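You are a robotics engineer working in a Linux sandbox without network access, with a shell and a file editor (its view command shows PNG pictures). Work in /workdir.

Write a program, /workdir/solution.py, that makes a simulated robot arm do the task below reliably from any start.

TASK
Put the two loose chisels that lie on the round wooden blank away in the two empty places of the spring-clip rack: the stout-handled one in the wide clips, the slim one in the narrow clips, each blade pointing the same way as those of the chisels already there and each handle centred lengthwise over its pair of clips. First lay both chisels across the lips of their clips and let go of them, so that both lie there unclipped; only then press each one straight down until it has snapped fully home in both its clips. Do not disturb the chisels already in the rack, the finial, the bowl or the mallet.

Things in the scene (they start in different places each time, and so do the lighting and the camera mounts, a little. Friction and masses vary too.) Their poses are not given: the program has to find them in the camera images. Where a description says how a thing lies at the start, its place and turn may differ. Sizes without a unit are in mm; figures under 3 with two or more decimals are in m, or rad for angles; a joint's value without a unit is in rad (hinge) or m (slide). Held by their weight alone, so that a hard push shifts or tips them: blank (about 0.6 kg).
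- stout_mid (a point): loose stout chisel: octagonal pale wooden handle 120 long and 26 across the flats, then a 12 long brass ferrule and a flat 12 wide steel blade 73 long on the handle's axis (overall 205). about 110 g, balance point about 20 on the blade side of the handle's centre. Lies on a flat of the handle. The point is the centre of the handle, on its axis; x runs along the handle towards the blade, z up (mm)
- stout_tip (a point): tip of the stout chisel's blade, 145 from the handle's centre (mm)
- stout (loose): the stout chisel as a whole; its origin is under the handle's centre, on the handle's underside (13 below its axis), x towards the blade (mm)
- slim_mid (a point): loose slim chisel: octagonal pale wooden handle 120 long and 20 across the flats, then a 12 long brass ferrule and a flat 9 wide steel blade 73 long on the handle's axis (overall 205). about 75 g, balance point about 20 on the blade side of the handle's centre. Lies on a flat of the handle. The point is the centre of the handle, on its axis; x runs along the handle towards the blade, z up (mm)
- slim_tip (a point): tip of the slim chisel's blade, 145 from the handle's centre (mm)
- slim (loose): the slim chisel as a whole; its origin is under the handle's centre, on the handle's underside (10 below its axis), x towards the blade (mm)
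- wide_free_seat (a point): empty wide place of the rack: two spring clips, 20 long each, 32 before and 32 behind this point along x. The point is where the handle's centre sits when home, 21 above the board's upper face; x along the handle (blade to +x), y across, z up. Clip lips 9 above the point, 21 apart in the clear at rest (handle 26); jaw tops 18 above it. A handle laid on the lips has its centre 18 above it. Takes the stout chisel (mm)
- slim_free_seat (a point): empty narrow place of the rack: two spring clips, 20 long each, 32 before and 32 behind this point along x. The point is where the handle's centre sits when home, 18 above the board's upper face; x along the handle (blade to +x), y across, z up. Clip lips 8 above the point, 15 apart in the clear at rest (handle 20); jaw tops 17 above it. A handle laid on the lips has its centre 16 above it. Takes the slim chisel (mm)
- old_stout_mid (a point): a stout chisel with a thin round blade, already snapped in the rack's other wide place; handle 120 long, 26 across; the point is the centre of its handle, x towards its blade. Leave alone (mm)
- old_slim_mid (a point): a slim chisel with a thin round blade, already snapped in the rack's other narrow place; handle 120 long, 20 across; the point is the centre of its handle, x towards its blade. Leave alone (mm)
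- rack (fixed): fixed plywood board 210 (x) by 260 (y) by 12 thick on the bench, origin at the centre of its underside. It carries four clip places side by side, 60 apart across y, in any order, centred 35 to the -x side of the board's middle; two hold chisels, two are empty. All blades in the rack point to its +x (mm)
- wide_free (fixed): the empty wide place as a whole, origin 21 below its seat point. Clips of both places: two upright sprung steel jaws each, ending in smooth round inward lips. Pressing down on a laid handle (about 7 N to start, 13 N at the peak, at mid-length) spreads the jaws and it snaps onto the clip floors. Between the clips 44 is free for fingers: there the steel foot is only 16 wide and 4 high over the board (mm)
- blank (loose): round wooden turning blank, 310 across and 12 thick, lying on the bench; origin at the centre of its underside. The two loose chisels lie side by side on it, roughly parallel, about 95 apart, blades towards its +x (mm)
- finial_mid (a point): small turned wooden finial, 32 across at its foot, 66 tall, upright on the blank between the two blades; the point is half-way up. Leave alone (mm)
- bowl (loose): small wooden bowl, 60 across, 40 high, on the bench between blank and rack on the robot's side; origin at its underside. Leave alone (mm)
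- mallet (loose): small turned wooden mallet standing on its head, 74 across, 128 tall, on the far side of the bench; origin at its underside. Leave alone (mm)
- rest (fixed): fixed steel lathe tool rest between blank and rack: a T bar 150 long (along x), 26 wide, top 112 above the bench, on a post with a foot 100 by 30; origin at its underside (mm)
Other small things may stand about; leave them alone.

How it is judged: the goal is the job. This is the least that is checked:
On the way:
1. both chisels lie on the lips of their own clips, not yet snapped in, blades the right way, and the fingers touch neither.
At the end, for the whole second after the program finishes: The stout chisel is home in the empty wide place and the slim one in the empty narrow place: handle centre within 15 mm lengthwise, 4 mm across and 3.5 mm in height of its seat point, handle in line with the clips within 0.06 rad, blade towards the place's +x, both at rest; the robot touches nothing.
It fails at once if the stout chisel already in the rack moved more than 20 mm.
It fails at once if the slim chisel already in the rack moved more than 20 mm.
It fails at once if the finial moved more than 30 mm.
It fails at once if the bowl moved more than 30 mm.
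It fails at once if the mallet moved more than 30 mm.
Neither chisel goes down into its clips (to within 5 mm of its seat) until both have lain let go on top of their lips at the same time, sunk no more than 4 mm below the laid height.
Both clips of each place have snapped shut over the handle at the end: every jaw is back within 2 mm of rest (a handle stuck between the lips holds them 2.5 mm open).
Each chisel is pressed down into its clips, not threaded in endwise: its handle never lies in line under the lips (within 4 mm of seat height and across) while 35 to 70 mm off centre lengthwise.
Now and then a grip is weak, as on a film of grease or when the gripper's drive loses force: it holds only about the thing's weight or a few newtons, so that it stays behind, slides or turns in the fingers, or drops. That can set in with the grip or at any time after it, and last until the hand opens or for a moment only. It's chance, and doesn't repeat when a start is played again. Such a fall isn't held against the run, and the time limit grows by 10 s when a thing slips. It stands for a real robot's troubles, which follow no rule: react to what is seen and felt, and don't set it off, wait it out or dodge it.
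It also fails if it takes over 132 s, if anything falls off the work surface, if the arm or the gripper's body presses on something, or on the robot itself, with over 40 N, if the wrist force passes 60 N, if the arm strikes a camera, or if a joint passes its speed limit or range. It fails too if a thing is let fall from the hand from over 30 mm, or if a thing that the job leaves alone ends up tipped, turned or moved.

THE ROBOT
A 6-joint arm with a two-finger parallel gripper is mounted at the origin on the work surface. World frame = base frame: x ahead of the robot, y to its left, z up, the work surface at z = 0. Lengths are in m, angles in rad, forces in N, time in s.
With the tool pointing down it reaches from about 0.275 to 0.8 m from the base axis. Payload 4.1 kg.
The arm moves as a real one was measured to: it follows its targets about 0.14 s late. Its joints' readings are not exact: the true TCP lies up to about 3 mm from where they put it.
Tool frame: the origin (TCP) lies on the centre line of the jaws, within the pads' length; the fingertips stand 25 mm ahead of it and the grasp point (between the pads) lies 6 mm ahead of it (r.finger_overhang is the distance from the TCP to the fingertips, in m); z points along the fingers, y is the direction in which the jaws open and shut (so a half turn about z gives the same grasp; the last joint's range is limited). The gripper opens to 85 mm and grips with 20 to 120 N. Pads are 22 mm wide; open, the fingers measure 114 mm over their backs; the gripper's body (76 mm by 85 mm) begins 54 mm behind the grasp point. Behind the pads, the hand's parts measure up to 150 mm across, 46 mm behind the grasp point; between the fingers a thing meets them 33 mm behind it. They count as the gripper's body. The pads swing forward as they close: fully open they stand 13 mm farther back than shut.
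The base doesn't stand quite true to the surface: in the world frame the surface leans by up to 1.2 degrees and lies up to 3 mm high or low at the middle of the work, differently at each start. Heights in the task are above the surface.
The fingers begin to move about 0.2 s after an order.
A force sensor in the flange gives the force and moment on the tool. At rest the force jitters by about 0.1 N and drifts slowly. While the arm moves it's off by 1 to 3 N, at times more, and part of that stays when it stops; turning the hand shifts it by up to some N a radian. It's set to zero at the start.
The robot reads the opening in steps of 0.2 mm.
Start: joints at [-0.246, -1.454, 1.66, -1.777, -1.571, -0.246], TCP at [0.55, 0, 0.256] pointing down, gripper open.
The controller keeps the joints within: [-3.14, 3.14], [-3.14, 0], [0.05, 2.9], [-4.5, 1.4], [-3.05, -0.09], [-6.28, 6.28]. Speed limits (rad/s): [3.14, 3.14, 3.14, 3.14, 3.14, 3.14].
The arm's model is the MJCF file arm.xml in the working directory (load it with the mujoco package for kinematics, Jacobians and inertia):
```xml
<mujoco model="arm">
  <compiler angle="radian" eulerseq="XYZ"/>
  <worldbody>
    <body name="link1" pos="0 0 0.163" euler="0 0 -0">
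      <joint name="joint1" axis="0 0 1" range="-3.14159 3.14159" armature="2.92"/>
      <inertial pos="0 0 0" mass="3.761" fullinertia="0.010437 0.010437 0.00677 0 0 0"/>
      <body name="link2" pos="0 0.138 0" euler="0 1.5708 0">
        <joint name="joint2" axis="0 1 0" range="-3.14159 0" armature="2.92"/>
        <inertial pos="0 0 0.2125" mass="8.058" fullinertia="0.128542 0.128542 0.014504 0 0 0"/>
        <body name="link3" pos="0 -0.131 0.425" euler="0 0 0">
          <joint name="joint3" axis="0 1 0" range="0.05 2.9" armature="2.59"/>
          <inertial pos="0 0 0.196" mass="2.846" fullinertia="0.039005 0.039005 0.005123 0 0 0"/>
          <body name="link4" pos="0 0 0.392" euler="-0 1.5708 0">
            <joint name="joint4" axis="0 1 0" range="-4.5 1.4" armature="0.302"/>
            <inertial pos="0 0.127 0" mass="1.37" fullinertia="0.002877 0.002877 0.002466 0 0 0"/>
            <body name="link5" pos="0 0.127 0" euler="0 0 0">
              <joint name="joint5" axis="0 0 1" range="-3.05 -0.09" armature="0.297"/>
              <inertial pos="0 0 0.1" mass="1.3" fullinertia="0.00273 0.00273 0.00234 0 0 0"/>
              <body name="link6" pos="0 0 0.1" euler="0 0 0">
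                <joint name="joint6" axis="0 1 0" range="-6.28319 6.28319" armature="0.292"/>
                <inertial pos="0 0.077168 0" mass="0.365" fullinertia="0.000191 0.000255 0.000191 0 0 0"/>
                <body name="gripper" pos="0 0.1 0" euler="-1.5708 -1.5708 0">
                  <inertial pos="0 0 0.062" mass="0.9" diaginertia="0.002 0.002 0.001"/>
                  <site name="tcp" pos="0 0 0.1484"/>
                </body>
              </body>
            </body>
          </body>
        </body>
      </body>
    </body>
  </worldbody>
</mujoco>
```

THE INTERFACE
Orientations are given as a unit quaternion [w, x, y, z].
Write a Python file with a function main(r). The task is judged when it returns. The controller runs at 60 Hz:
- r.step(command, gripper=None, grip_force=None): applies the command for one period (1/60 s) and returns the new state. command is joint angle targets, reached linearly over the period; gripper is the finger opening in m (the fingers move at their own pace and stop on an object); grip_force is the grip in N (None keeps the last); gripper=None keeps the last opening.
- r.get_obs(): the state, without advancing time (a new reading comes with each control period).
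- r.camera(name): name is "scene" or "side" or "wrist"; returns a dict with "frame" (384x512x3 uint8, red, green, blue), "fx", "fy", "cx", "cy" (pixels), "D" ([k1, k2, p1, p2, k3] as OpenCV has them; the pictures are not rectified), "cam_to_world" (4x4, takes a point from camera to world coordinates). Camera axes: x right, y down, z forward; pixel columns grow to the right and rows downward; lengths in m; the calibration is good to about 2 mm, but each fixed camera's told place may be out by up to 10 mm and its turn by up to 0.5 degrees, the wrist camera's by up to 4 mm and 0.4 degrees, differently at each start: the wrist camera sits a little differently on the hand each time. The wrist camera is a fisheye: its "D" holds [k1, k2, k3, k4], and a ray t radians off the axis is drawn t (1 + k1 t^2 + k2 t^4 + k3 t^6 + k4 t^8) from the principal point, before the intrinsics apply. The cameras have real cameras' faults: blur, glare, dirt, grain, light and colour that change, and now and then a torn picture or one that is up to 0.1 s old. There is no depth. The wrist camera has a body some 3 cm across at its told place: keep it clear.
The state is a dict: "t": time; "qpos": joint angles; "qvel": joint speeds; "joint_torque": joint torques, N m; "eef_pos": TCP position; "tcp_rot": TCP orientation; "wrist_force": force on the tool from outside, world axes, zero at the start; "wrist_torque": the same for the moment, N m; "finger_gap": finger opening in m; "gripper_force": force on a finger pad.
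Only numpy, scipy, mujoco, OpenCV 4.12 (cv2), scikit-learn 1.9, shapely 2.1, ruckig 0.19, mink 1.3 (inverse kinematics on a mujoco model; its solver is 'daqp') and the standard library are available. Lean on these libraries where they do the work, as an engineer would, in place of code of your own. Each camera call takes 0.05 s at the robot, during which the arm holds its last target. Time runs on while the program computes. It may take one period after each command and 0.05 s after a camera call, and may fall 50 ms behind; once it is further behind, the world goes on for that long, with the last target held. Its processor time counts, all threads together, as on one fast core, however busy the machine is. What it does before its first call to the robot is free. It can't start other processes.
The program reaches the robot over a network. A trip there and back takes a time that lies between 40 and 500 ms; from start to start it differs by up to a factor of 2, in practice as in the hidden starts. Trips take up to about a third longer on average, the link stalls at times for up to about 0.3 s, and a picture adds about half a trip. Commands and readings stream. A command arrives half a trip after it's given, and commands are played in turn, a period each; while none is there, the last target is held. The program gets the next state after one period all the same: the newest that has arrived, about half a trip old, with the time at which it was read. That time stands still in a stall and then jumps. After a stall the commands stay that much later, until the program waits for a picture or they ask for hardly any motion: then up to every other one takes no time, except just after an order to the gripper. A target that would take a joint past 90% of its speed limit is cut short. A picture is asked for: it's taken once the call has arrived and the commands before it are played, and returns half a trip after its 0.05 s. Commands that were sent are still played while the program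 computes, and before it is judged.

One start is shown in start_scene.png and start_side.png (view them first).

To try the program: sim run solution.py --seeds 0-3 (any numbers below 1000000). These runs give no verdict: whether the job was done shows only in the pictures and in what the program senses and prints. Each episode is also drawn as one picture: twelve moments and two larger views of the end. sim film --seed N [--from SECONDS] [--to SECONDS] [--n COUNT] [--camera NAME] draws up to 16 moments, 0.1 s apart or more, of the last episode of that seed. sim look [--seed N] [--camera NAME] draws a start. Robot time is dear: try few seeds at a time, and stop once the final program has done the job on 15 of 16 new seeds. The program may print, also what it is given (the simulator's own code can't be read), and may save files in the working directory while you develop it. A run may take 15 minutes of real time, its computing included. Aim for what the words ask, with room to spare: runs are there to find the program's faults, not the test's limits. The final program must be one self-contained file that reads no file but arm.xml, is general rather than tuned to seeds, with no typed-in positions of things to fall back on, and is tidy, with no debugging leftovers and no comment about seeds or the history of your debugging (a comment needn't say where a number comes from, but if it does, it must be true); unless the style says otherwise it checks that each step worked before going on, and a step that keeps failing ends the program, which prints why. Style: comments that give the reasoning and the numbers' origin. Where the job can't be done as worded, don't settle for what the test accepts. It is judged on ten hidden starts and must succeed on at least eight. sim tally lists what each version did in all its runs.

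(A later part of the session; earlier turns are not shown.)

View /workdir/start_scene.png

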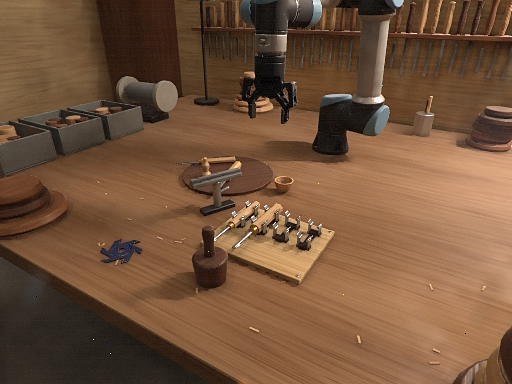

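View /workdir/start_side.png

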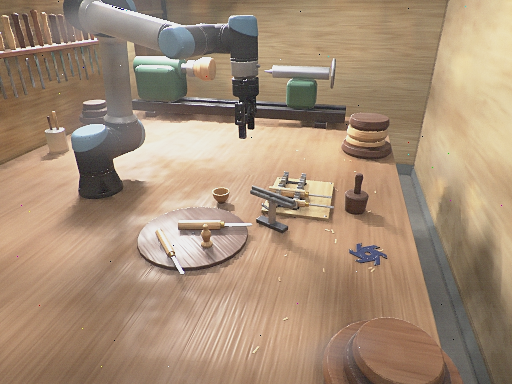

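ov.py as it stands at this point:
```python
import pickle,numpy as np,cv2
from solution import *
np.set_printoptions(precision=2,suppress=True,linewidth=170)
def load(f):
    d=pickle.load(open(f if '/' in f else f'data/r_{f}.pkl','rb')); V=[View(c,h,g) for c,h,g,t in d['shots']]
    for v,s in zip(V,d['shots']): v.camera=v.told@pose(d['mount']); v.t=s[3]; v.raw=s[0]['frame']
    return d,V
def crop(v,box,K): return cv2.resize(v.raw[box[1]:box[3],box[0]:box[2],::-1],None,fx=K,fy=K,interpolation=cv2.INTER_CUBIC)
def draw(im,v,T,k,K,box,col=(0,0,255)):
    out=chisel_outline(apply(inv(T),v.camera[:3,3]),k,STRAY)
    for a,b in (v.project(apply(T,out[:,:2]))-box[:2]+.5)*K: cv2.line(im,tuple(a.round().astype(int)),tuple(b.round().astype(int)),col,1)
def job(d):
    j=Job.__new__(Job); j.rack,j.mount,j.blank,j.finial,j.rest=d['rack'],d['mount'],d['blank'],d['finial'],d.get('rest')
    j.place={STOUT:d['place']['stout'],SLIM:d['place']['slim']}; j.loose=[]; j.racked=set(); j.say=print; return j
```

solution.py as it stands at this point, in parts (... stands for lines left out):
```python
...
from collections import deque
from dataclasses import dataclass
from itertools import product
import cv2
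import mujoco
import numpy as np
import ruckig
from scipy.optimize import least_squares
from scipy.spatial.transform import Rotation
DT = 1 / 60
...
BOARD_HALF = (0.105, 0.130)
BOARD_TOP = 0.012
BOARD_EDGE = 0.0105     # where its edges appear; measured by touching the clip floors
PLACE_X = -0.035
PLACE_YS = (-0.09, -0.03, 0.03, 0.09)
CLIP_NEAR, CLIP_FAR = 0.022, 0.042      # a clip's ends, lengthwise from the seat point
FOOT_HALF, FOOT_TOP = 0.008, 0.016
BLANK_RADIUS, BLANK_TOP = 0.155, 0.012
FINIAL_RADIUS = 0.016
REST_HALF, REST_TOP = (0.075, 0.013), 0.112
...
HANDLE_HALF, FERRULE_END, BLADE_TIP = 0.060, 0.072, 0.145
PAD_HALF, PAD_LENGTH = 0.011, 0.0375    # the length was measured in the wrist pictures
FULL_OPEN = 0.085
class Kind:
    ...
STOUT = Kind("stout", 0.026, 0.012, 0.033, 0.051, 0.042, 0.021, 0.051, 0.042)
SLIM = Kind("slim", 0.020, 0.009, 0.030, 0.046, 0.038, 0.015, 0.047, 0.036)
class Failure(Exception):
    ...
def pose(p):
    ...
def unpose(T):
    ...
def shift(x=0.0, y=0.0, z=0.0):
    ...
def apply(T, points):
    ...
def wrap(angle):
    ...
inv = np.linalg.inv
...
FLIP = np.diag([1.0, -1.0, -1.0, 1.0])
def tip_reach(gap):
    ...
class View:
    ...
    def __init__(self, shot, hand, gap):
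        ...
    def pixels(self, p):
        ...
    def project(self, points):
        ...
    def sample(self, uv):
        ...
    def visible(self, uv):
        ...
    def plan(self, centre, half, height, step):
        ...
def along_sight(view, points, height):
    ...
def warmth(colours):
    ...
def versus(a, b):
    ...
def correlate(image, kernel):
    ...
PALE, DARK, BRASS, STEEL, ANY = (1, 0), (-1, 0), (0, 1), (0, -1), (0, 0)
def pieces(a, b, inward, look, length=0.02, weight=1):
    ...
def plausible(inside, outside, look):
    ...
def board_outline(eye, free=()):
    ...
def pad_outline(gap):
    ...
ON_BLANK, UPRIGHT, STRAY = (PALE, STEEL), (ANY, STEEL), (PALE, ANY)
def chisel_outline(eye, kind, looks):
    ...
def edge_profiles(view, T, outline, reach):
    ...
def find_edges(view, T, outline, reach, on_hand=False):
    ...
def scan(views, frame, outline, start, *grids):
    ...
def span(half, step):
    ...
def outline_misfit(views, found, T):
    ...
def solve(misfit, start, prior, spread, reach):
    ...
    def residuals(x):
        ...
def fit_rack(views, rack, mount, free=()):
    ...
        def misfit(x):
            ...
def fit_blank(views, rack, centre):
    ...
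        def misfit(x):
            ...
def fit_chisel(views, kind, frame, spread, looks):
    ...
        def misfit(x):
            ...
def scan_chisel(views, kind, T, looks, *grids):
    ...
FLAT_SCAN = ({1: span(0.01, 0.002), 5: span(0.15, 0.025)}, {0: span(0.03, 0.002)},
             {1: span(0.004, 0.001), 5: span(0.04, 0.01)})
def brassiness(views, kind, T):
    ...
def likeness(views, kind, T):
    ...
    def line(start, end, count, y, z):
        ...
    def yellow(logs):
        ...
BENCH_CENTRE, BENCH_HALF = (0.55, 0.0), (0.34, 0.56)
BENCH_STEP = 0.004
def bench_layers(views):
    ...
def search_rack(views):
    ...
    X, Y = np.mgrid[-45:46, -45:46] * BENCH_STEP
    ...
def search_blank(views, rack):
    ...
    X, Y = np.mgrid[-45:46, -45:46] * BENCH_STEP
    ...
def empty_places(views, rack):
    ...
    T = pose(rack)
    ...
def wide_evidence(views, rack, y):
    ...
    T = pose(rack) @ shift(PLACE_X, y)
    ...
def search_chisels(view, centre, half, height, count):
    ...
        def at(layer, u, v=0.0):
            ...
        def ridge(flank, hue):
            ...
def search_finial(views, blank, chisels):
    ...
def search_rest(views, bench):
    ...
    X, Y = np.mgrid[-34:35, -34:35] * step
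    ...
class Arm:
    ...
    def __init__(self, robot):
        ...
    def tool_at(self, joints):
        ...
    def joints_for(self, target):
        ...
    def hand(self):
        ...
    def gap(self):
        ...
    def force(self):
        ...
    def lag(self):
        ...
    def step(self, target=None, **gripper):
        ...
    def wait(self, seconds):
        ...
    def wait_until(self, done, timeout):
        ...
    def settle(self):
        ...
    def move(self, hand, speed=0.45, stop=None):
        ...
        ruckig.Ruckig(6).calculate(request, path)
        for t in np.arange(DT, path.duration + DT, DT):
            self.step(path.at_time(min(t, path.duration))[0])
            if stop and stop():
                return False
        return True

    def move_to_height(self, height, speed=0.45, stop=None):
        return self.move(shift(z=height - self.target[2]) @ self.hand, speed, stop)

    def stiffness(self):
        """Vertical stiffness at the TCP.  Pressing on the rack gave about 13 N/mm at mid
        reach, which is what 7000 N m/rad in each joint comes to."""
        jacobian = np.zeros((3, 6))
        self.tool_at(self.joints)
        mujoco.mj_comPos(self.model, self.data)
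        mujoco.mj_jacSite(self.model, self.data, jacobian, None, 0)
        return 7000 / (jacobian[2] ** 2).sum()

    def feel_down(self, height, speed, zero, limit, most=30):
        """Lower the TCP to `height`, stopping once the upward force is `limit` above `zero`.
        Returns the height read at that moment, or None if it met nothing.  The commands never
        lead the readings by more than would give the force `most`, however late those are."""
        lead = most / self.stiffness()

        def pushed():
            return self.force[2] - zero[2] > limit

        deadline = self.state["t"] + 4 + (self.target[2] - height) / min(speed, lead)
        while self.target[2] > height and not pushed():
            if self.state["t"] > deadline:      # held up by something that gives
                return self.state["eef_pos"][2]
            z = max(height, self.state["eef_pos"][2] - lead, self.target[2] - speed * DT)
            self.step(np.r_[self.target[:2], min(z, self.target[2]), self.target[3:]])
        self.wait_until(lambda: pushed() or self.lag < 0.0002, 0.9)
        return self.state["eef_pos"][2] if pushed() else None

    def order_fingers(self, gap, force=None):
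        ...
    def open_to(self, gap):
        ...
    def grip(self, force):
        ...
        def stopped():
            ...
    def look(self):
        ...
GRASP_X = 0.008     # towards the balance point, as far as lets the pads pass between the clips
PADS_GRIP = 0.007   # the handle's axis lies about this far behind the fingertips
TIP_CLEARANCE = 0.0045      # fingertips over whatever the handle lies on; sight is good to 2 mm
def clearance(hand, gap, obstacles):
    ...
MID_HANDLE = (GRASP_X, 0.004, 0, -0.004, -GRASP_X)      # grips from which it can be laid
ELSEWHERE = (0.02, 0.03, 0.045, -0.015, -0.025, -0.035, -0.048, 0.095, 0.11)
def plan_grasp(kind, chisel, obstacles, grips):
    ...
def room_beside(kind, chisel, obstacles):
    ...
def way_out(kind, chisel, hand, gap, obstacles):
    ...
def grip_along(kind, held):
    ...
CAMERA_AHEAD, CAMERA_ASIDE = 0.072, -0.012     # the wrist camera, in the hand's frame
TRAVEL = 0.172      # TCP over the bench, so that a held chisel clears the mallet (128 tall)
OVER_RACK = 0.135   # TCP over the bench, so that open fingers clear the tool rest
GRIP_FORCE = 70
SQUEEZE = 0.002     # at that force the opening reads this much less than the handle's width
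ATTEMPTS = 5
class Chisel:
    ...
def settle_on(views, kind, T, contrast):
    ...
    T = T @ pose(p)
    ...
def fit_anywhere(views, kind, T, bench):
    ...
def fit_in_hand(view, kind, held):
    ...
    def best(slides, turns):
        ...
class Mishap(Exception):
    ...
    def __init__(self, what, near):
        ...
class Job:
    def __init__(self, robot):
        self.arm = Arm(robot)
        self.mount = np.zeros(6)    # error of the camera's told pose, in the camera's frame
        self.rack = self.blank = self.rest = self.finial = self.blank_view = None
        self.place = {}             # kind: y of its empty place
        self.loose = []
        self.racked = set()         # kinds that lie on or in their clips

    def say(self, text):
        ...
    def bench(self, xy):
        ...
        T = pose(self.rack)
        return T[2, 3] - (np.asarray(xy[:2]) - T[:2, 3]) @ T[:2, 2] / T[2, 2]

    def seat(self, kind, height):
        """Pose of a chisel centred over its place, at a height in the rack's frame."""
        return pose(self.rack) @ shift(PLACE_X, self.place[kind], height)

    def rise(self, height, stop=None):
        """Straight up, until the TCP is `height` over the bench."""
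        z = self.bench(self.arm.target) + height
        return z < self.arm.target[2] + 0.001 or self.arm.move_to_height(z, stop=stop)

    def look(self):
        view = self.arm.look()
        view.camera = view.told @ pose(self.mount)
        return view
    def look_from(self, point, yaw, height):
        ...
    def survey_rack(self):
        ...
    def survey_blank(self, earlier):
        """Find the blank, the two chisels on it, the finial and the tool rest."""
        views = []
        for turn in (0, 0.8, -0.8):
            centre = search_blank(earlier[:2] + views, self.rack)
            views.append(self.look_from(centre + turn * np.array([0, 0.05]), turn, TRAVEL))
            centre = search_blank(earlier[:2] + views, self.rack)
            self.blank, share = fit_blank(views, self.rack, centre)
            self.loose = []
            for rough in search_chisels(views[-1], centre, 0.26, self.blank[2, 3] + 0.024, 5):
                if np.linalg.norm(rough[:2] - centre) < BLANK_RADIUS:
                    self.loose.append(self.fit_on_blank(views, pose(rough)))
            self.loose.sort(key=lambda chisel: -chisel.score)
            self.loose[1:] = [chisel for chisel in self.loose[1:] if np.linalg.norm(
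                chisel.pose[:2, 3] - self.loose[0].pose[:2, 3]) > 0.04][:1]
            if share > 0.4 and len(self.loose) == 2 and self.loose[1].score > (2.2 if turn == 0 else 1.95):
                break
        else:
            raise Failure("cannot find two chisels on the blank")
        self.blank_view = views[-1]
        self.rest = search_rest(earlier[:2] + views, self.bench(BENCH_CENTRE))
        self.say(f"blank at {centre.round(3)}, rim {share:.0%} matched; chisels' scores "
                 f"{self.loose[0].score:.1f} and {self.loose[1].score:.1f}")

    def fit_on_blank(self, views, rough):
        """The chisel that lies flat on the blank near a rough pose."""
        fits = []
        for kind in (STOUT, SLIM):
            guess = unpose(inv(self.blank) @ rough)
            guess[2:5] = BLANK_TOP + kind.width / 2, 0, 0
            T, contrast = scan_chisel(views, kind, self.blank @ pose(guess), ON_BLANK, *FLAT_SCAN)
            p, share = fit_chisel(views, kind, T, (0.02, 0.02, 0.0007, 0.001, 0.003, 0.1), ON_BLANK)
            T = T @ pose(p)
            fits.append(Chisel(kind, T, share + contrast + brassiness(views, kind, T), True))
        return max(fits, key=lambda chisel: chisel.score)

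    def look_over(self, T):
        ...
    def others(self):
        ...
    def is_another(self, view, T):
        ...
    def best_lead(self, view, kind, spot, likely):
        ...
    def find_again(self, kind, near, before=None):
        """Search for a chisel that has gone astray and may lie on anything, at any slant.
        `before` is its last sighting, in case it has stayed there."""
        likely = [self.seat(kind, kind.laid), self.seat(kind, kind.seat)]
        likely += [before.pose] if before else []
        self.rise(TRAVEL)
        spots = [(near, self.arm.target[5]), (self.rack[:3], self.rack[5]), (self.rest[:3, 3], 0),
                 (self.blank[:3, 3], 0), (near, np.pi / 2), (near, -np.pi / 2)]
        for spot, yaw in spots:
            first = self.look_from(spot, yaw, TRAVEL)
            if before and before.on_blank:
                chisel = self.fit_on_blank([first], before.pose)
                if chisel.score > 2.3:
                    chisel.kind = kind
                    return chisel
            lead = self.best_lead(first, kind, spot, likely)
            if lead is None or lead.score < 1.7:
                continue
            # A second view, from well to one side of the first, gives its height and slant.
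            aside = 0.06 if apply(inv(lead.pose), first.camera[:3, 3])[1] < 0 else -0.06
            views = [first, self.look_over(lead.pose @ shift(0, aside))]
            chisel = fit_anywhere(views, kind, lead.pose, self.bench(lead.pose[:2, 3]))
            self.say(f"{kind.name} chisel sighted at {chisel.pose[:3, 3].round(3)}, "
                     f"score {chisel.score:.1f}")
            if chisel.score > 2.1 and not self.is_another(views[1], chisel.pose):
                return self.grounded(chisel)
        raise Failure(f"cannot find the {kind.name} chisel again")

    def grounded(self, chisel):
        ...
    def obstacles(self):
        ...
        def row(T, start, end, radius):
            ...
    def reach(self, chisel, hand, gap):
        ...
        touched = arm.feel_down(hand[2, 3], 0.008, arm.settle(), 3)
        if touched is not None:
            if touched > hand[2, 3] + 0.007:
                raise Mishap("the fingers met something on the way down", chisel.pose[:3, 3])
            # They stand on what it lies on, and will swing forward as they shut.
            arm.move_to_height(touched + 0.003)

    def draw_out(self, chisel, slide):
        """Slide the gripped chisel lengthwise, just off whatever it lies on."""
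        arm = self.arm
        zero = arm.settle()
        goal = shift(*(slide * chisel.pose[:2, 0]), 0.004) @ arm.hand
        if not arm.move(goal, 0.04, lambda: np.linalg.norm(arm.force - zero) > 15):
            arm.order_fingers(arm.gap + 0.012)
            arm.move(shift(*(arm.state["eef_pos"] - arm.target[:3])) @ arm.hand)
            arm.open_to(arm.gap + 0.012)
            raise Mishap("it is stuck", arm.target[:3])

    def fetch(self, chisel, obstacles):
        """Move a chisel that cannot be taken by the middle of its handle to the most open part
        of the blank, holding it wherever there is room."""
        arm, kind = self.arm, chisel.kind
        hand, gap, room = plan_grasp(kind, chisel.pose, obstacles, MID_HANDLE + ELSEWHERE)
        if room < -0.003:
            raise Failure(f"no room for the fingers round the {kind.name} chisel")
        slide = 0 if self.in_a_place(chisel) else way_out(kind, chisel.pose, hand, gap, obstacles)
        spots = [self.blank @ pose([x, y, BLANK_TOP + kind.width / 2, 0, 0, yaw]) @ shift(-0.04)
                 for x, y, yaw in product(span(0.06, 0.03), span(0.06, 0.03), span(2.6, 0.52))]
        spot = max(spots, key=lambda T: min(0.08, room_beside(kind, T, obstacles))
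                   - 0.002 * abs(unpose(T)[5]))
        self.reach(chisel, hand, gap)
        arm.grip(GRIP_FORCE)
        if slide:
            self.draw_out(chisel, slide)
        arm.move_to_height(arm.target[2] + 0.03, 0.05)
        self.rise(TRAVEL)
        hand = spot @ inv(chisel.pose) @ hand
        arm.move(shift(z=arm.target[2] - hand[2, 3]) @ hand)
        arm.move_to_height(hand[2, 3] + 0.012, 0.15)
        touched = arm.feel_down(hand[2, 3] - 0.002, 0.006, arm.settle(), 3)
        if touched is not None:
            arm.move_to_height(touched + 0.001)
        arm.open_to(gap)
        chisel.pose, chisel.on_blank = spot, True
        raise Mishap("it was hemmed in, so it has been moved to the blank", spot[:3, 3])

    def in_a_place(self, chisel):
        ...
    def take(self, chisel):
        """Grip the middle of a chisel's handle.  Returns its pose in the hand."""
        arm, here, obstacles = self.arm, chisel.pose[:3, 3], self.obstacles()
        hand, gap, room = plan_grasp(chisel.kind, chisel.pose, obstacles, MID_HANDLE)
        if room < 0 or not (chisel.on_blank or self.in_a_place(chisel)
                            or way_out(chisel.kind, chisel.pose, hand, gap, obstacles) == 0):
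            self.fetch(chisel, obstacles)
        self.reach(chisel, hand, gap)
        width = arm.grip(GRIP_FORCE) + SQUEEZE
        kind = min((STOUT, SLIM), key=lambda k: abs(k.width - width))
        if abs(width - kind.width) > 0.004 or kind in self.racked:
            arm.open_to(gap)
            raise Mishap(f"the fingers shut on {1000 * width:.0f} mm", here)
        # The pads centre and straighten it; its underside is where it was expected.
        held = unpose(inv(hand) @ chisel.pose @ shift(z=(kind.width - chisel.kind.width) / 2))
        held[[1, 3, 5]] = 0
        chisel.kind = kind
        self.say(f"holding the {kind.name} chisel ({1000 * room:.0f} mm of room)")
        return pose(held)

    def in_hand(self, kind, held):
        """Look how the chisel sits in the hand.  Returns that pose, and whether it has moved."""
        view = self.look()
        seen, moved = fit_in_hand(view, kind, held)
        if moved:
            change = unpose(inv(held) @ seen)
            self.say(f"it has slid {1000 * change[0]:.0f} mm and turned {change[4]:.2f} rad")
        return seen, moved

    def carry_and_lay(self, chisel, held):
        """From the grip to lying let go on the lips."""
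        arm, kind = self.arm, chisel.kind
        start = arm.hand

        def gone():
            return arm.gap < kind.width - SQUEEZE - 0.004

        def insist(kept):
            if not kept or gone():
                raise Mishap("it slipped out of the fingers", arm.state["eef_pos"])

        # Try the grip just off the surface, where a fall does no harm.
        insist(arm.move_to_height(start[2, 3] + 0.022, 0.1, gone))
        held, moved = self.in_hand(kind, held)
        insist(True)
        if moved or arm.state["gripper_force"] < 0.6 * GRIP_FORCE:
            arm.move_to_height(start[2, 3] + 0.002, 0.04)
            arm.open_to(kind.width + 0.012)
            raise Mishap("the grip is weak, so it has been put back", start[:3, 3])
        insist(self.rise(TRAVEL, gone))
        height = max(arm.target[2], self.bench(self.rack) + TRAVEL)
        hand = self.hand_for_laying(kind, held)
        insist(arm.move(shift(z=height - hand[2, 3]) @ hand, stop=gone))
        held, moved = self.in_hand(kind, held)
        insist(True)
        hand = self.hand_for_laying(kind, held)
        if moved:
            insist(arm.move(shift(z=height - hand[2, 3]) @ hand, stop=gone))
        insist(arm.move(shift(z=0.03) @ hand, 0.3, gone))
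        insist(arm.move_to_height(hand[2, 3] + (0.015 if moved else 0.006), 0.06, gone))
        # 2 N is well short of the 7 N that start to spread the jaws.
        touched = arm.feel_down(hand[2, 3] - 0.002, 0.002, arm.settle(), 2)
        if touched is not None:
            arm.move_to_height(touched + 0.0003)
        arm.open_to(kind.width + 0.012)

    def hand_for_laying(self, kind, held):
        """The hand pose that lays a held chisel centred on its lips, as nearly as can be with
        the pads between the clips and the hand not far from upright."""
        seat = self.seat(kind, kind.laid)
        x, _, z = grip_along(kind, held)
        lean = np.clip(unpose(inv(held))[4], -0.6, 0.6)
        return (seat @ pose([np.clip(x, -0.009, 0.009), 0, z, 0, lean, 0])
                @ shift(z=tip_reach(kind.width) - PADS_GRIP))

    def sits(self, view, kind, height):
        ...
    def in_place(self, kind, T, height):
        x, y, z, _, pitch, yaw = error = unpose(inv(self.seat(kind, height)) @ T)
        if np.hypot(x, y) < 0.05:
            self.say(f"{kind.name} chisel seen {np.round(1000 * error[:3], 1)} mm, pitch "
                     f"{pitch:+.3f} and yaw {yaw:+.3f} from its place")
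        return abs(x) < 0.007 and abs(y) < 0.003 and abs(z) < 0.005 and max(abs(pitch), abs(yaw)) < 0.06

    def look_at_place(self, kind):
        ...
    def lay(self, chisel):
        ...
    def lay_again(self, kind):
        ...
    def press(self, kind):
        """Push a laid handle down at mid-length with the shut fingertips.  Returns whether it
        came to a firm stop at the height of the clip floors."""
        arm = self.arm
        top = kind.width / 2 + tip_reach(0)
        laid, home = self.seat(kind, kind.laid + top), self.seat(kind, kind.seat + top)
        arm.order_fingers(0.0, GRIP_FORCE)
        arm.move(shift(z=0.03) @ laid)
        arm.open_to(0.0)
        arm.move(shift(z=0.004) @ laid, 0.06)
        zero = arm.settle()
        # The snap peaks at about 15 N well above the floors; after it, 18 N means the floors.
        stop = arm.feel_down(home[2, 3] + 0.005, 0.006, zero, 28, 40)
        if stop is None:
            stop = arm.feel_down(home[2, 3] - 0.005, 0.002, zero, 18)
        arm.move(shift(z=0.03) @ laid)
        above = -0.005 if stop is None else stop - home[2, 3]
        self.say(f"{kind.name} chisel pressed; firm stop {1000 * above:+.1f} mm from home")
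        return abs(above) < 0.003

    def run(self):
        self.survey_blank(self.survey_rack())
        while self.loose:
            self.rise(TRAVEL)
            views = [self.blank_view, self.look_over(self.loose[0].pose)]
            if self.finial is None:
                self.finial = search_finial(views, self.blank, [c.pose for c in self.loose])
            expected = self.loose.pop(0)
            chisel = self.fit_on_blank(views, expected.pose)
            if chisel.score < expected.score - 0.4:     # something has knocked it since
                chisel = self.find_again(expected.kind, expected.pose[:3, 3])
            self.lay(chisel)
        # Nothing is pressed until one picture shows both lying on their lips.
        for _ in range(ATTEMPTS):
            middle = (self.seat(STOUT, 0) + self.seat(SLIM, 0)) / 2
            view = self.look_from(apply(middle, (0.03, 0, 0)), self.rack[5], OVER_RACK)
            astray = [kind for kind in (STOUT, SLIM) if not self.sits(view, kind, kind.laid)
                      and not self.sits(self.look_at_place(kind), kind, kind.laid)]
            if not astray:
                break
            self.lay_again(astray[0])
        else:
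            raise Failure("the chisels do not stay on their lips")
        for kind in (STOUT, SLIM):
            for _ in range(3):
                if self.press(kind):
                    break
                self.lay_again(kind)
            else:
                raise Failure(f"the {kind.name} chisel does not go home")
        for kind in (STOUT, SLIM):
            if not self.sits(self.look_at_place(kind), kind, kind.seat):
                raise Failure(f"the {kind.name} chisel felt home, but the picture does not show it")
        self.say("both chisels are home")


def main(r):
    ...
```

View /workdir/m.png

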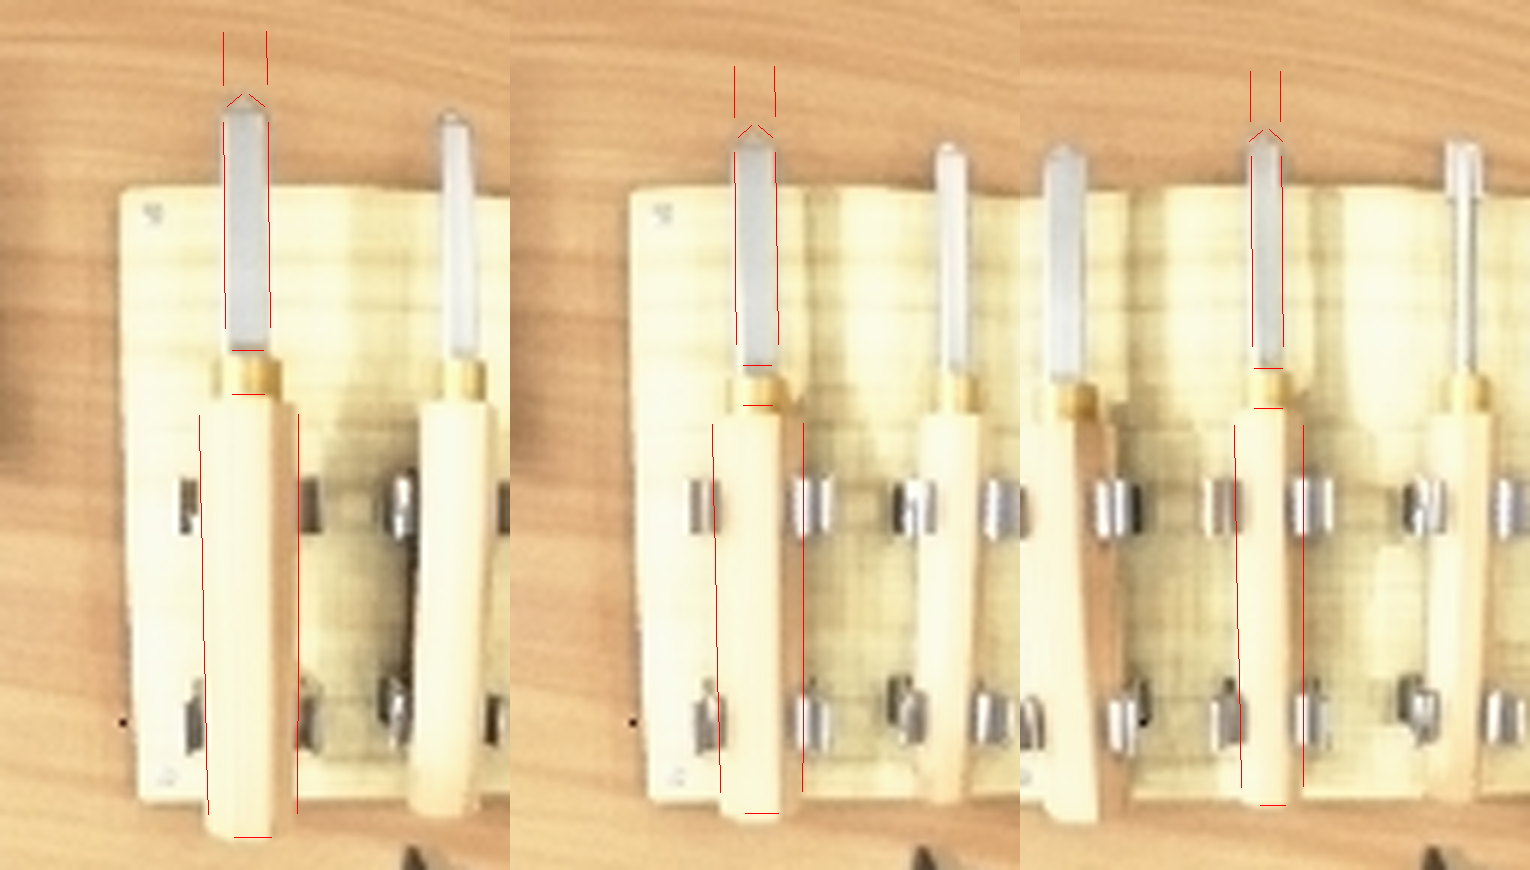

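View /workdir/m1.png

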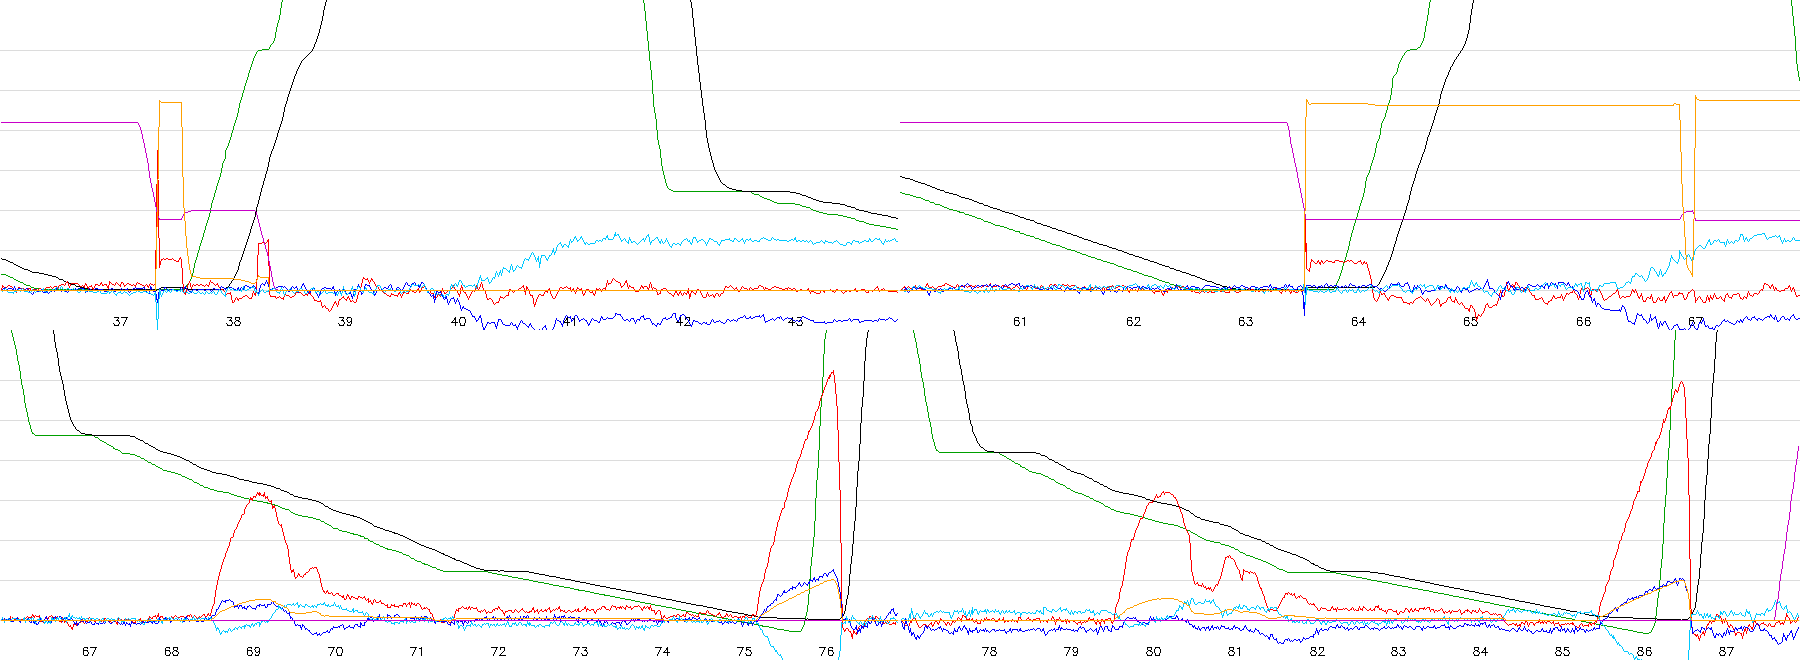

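```bash
cd /workdir; python - <<'E'
s=open('part3.py').read()
# survey / second look
s=s.replace("self.rack = self.blank = self.rest = self.finial = self.blank_view = None","self.rack = self.blank = self.rest = self.finial = None")
s=s.replace('''        self.blank_view = views[-1]
        self.rest = search_rest(earlier[:2] + views, self.bench(BENCH_CENTRE))
''','''        self.rest = search_rest(earlier[:2] + views, self.bench(BENCH_CENTRE))
        views.append(self.look_over(self.loose[0].pose))
        self.loose[0] = self.fit_on_blank(views, self.loose[0].pose)
        self.finial = search_finial(views, self.blank, [chisel.pose for chisel in self.loose])
''')
a=s.index('        while self.loose:\n'); b=s.index('        # Nothing is pressed until')
s=s[:a]+'''        self.lay(self.loose.pop(0))
        # The other one is looked at afresh, in case something has knocked it.
        other, kind = self.loose.pop(), SLIM if STOUT in self.racked else STOUT
        self.lay(self.find_again(kind, other.pose[:3, 3], other))
'''+s[b:]
a=s.index('        likely = [self.seat(kind, kind.laid)'); b=s.index('            lead = self.best_lead(first')
s=s[:a]+'''        self.rise(TRAVEL)
        yaw, likely = self.arm.target[5], [before.pose] if before else []
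        if before and np.linalg.norm(near[:2] - before.pose[:2, 3]) < 0.05:
            near, yaw = apply(before.pose, (0.04, 0, 0)), unpose(before.pose)[5]
        spots = [(near, yaw), (self.rack[:3], self.rack[5]), (self.rest[:3, 3], 0),
                 (self.blank[:3, 3], 0), (near, yaw + np.pi / 2), (near, yaw - np.pi / 2)]
        for spot, yaw in spots:
            first = self.look_from(spot, yaw, TRAVEL - 0.012)
            if before and before.on_blank:
                chisel = self.fit_on_blank([first], before.pose, [kind])
                if chisel.score > 2.05:
                    return chisel
'''+s[b:]
s=s.replace("def fit_on_blank(self, views, rough):","def fit_on_blank(self, views, rough, kinds=(STOUT, SLIM)):").replace('''        fits = []
        for kind in (STOUT, SLIM):
            guess''','''        fits = []
        for kind in kinds:
            guess''')
# slip watch shared by fetch and carry
s=s.replace('''        def gone():
            return arm.gap < kind.width - SQUEEZE - 0.004

        def insist(kept):
            if not kept or gone():
                raise Mishap("it slipped out of the fingers", arm.state["eef_pos"])

''','')
a=s.index("        # Try the grip just off the surface"); b=s.index("    def hand_for_laying")
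s=s[:a]+'''        # Try the grip just off the surface, where a fall does no harm.
        self.carry(start, start[2, 3] + 0.022, 0.1)
        held, moved = self.in_hand(kind, held)
        if moved or arm.state["gripper_force"] < 0.6 * GRIP_FORCE:
            arm.move_to_height(start[2, 3] + 0.002, 0.04)
            arm.open_to(kind.width + 0.012)
            raise Mishap("the grip is weak, so it has been put back", start[:3, 3])
        hand = self.hand_for_laying(kind, held)
        height = self.carry_over(hand)
        held, moved = self.in_hand(kind, held)
        hand = self.hand_for_laying(kind, held)
        if moved:
            self.carry(hand, height)
        self.carry(hand, hand[2, 3] + 0.03, 0.3)
        self.carry(hand, hand[2, 3] + (0.016 if moved else 0.009), 0.06)
        # 2 N is well short of the 7 N that start to spread the jaws.  It may meet the lips
        # early if it has sagged in the fingers.
        zero = arm.settle()
        touched = (arm.feel_down(hand[2, 3] + 0.003, 0.004, zero, 2, linger=False)
                   or arm.feel_down(hand[2, 3] - 0.002, 0.002, zero, 2))
        if touched is not None:
            arm.move_to_height(touched + 0.0003)
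        arm.open_to(kind.width + 0.012)

'''+s[b:]
s=s.replace('''    def draw_out(''','''    def emptied(self):
        """Whether the fingers have shut further than they did on what they gripped."""
        return self.arm.gap < self.gripped - 0.004

    def check_grip(self):
        if self.emptied():
            raise Mishap("it slipped out of the fingers", self.arm.state["eef_pos"])

    def carry(self, hand, height, speed=0.45):
        """Move the loaded hand to `hand`, but at this height; stop at once if it loses its load."""
        self.arm.move(shift(z=height - hand[2, 3]) @ hand, speed, self.emptied)
        self.check_grip()

    def carry_over(self, hand):
        """Carry up, and across above everything to over `hand`.  Returns the height."""
        height = max(self.bench(self.arm.target), self.bench(hand[:2, 3])) + TRAVEL
        self.carry(self.arm.hand, height)
        self.carry(hand, height)
        return height

    def draw_out(''')
s=s.replace("        self.loose = []\n        self.racked","        self.gripped = 0.0          # the opening at which the fingers last stopped\n        self.loose = []\n        self.racked")
s=s.replace('''        arm.grip(GRIP_FORCE)
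        if slide:
            self.draw_out(chisel, slide)
        arm.move_to_height(arm.target[2] + 0.03, 0.05)
        self.rise(TRAVEL)
        hand = spot @ inv(chisel.pose) @ hand
        arm.move(shift(z=arm.target[2] - hand[2, 3]) @ hand)
        arm.move_to_height(hand[2, 3] + 0.012, 0.15)
''','''        self.gripped = arm.grip(GRIP_FORCE)
        if slide:
            self.draw_out(chisel, slide)
        self.carry(arm.hand, arm.target[2] + 0.022, 0.05)
        arm.settle()
        hand = spot @ inv(chisel.pose) @ hand
        self.carry_over(hand)
        self.carry(hand, hand[2, 3] + 0.012, 0.15)
''')
s=s.replace("        width = arm.grip(GRIP_FORCE) + SQUEEZE\n","        self.gripped = arm.grip(GRIP_FORCE)\n        width = self.gripped + SQUEEZE\n")
s=s.replace('''        view = self.look()
        seen, moved''','''        view = self.look()
        self.check_grip()
        seen, moved''')
s=s.replace('''    def rise(self, height, stop=None):
        """Straight up, until the TCP is `height` over the bench."""
        z = self.bench(self.arm.target) + height
        return z < self.arm.target[2] + 0.001 or self.arm.move_to_height(z, stop=stop)''','''    def rise(self, height):
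        """Straight up, until the TCP is `height` over the bench."""
        z = self.bench(self.arm.target) + height
        if z > self.arm.target[2] + 0.001:
            self.arm.move_to_height(z)''')
s=s.replace("return abs(x) < 0.007 and abs(y) < 0.003 and abs(z) < 0.005 and max(abs(pitch), abs(yaw)) < 0.06","""# Across and in height the clips leave no choice between nearly right and far out, so
        # those limits need only exceed the picture's error.  Pressing shifts it a little.
        return (abs(x) < (0.007 if height == kind.laid else 0.012) and abs(y) < 0.0045
                and abs(z) < 0.006 and max(abs(pitch), abs(yaw)) < 0.06)""")
s=s.replace("zero, 28, 40)","zero, 28, 40, linger=False)")
open('part3.py','w').write(s)
s=open('part2.py').read()
s=s.replace("def move_to_height(self, height, speed=0.45, stop=None):\n        return self.move(shift(z=height - self.target[2]) @ self.hand, speed, stop)","def move_to_height(self, height, speed=0.45):\n        self.move(shift(z=height - self.target[2]) @ self.hand, speed)")
s=s.replace("limit, most=30):","limit, most=30, linger=True):").replace('''however late those are."""''','''however late those are.
        With `linger` it waits at the end for the last readings."""''')
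s=s.replace("        self.wait_until(lambda: pushed() or self.lag < 0.0002, 0.9)","        if linger:\n            self.wait_until(lambda: pushed() or self.lag < 0.0002, 0.9)")
open('part2.py','w').write(s)
E
cat part1.py part2.py part3.py > solution.py
cat > t13.py <<'E'
from ov import *
import glob,sys
def ev(j,v,k,h):
    T=j.seat(k,h); T,c=scan_chisel([v],k,T,UPRIGHT,{0:span(.006,.001)}); p,s=fit_chisel([v],k,T,(0.005,0.002,0.004,0.001,0.02,0.02),UPRIGHT)
    j.say=lambda t:0; ok=j.in_place(k,T@pose(p),h)
    return f'{"Y" if ok and s>.6 else "."} s{s:.2f} c{c:.2f} b{brassiness([v],k,T@pose(p)):.1f} z{p[2]*1000:+.0f}'
for f in sorted(glob.glob('data/r_*'))[int(sys.argv[1]):]:
    d,V=load(f); j=job(d); L=d['log']
    if L[-1,0]<60 or max(L[:,9])<20: continue
    both=[i for i,v in enumerate(V) if v.gap>.08 and np.linalg.norm(v.camera[:2,3]-j.rack[:2])<.13][-3:]
    for k,i in ((STOUT,both[1]),(SLIM,both[2])):
        print(f[7:15],k.name[:3],'empty',ev(j,V[1],k,k.laid),'| laid',ev(j,V[both[0]],k,k.laid),'| laid as home',ev(j,V[both[0]],k,k.seat),'| home',ev(j,V[i],k,k.seat),'| home as laid',ev(j,V[i],k,k.laid))
E
python t13.py 2
```

```text
23292673 sto empty . s0.35 c0.25 b0.0 z-3 | laid Y s0.92 c0.70 b1.0 z+3 | laid as home Y s0.81 c0.52 b1.0 z+6 | home Y s0.81 c0.71 b1.0 z+2 | home as laid Y s0.81 c0.66 b1.0 z+1
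23292673 sli empty . s0.42 c0.27 b0.0 z-1 | laid Y s0.96 c0.71 b1.0 z+1 | laid as home Y s0.73 c0.62 b1.0 z-1 | home Y s0.92 c0.67 b1.0 z+0 | home as laid . s0.81 c0.60 b1.0 z-7
23387035 sto empty . s0.46 c0.19 b0.0 z-8 | laid Y s0.88 c0.69 b1.0 z+2 | laid as home Y s0.73 c0.54 b1.0 z+4 | home Y s0.81 c0.67 b1.0 z+2 | home as laid Y s0.77 c0.63 b1.0 z-0
23387035 sli empty . s0.42 c0.25 b0.0 z-1 | laid Y s0.85 c0.71 b1.0 z+1 | laid as home Y s0.77 c0.56 b1.0 z+6 | home Y s0.81 c0.69 b1.0 z+1 | home as laid Y s0.77 c0.63 b1.0 z+1
23689210 sto empty . s0.42 c0.22 b0.0 z-0 | laid Y s0.88 c0.65 b1.0 z+1 | laid as home . s0.58 c0.38 b1.0 z-1 | home Y s0.73 c0.66 b1.0 z+1 | home as laid Y s0.69 c0.57 b1.0 z+5
23689210 sli empty . s0.35 c0.15 b0.0 z-3 | laid Y s0.92 c0.57 b1.0 z-3 | laid as home . s0.81 c0.34 b1.0 z+6 | home Y s0.73 c0.67 b1.0 z+1 | home as laid Y s0.77 c0.62 b1.0 z+2
24415061 sto empty . s0.38 c0.19 b0.0 z-1 | laid . s0.40 c0.23 b0.0 z-0 | laid as home . s0.38 c0.22 b0.0 z-0 | home Y s0.85 c0.62 b1.0 z+3 | home as laid Y s0.85 c0.70 b1.0 z-0
24415061 sli empty . s0.35 c0.20 b0.0 z-0 | laid Y s0.77 c0.60 b1.0 z-3 | laid as home Y s0.69 c0.58 b1.0 z+3 | home Y s0.81 c0.53 b1.0 z+3 | home as laid Y s0.69 c0.68 b1.0 z-0
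24435569 sto empty . s0.23 c0.16 b0.0 z+2 | laid Y s0.88 c0.65 b1.0 z-0 | laid as home Y s0.77 c0.50 b1.0 z+6 | home . s0.58 c0.34 b1.0 z-3 | home as laid Y s0.74 c0.56 b0.4 z-1
24435569 sli empty . s0.31 c0.21 b0.0 z-1 | laid . s0.21 c0.17 b0.0 z+2 | laid as home . s0.38 c0.19 b0.0 z+1 | home Y s0.65 c0.50 b1.0 z+1 | home as laid Y s0.92 c0.62 b1.0 z+1
24552444 sto empty . s0.38 c0.15 b0.0 z+5 | laid Y s0.92 c0.68 b1.0 z-0 | laid as home Y s0.81 c0.50 b1.0 z+6 | home Y s0.81 c0.64 b1.0 z+0 | home as laid Y s0.69 c0.56 b1.0 z+6
24552444 sli empty . s0.31 c0.21 b0.0 z-1 | laid Y s0.85 c0.64 b1.0 z-2 | laid as home Y s0.77 c0.53 b1.0 z+2 | home Y s0.73 c0.66 b1.0 z-0 | home as laid Y s0.69 c0.57 b1.0 z-2
24556482 sto empty . s0.54 c0.21 b0.0 z-9 | laid Y s0.96 c0.72 b1.0 z-1 | laid as home Y s0.77 c0.56 b1.0 z+5 | home Y s0.81 c0.69 b1.0 z-1 | home as laid Y s0.73 c0.60 b1.0 z-2
24556482 sli empty . s0.35 c0.18 b0.0 z+0 | laid Y s0.73 c0.66 b1.0 z-1 | laid as home Y s0.69 c0.55 b1.0 z+2 | home Y s0.77 c0.67 b1.0 z-3 | home as laid Y s0.77 c0.59 b1.0 z-1
24598033 sto empty . s0.38 c0.23 b0.0 z+1 | laid Y s0.73 c0.70 b1.0 z+0 | laid as home Y s0.73 c0.53 b1.0 z+5 | home Y s0.77 c0.63 b1.0 z-0 | home as laid . s0.69 c0.56 b1.0 z-6
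24598033 sli empty . s0.31 c0.17 b0.0 z-0 | laid Y s0.85 c0.69 b1.0 z-3 | laid as home Y s0.85 c0.63 b1.0 z+1 | home Y s0.77 c0.65 b1.0 z-1 | home as laid Y s0.69 c0.59 b1.0 z-4
24618690 sto empty . s0.46 c0.17 b0.0 z+6 | laid Y s0.77 c0.68 b1.0 z+0 | laid as home . s0.58 c0.52 b1.0 z+3 | home Y s0.69 c0.61 b1.0 z+1 | home as laid Y s0.77 c0.57 b1.0 z+4
24618690 sli empty . s0.23 c0.20 b0.0 z-1 | laid Y s0.88 c0.62 b1.0 z-0 | laid as home Y s0.62 c0.48 b1.0 z+4 | home Y s0.69 c0.65 b1.0 z+1 | home as laid Y s0.88 c0.62 b1.0 z+3
24650220 sto empty . s0.42 c0.15 b0.0 z+5 | laid Y s0.83 c0.56 b1.0 z-4 | laid as home . s0.81 c0.32 b1.0 z+6 | home Y s0.77 c0.63 b1.0 z+1 | home as laid Y s0.62 c0.55 b1.0 z+0
24650220 sli empty . s0.31 c0.15 b0.0 z+4 | laid Y s0.88 c0.59 b0.8 z-1 | laid as home Y s0.69 c0.35 b1.0 z+4 | home Y s0.81 c0.57 b1.0 z+0 | home as laid Y s0.77 c0.53 b1.0 z+5
24656959 sto empty . s0.23 c0.17 b0.0 z+0 | laid Y s1.00 c0.76 b1.0 z-1 | laid as home . s0.85 c0.56 b1.0 z+6 | home Y s0.77 c0.67 b1.0 z+0 | home as laid Y s0.73 c0.61 b1.0 z-2
24656959 sli empty . s0.35 c0.21 b0.0 z+0 | laid Y s0.85 c0.68 b1.0 z-1 | laid as home Y s0.77 c0.52 b1.0 z+4 | home Y s0.81 c0.70 b1.0 z-1 | home as laid Y s0.77 c0.65 b1.0 z+1
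24708260 sto empty . s0.31 c0.15 b0.0 z+1 | laid Y s0.88 c0.66 b1.0 z-1 | laid as home . s0.77 c0.49 b1.0 z+7 | home Y s0.85 c0.61 b1.0 z-1 | home as laid Y s0.81 c0.52 b1.0 z-3
24708260 sli empty . s0.38 c0.16 b0.0 z+1 | laid Y s0.77 c0.62 b1.0 z-1 | laid as home Y s0.77 c0.49 b1.0 z+4 | home Y s0.88 c0.64 b1.0 z-2 | home as laid Y s0.77 c0.56 b1.0 z-2
24715645 sto empty . s0.35 c0.19 b0.0 z-1 | laid Y s0.92 c0.68 b1.0 z-1 | laid as home Y s0.65 c0.59 b1.0 z+4 | home Y s0.73 c0.69 b1.0 z+0 | home as laid Y s0.77 c0.62 b1.0 z+1
24715645 sli empty . s0.27 c0.19 b0.0 z+3 | laid Y s0.81 c0.74 b1.0 z+0 | laid as home Y s0.69 c0.62 b1.0 z+4 | home Y s0.77 c0.70 b1.0 z-1 | home as laid Y s0.77 c0.64 b1.0 z-4
```

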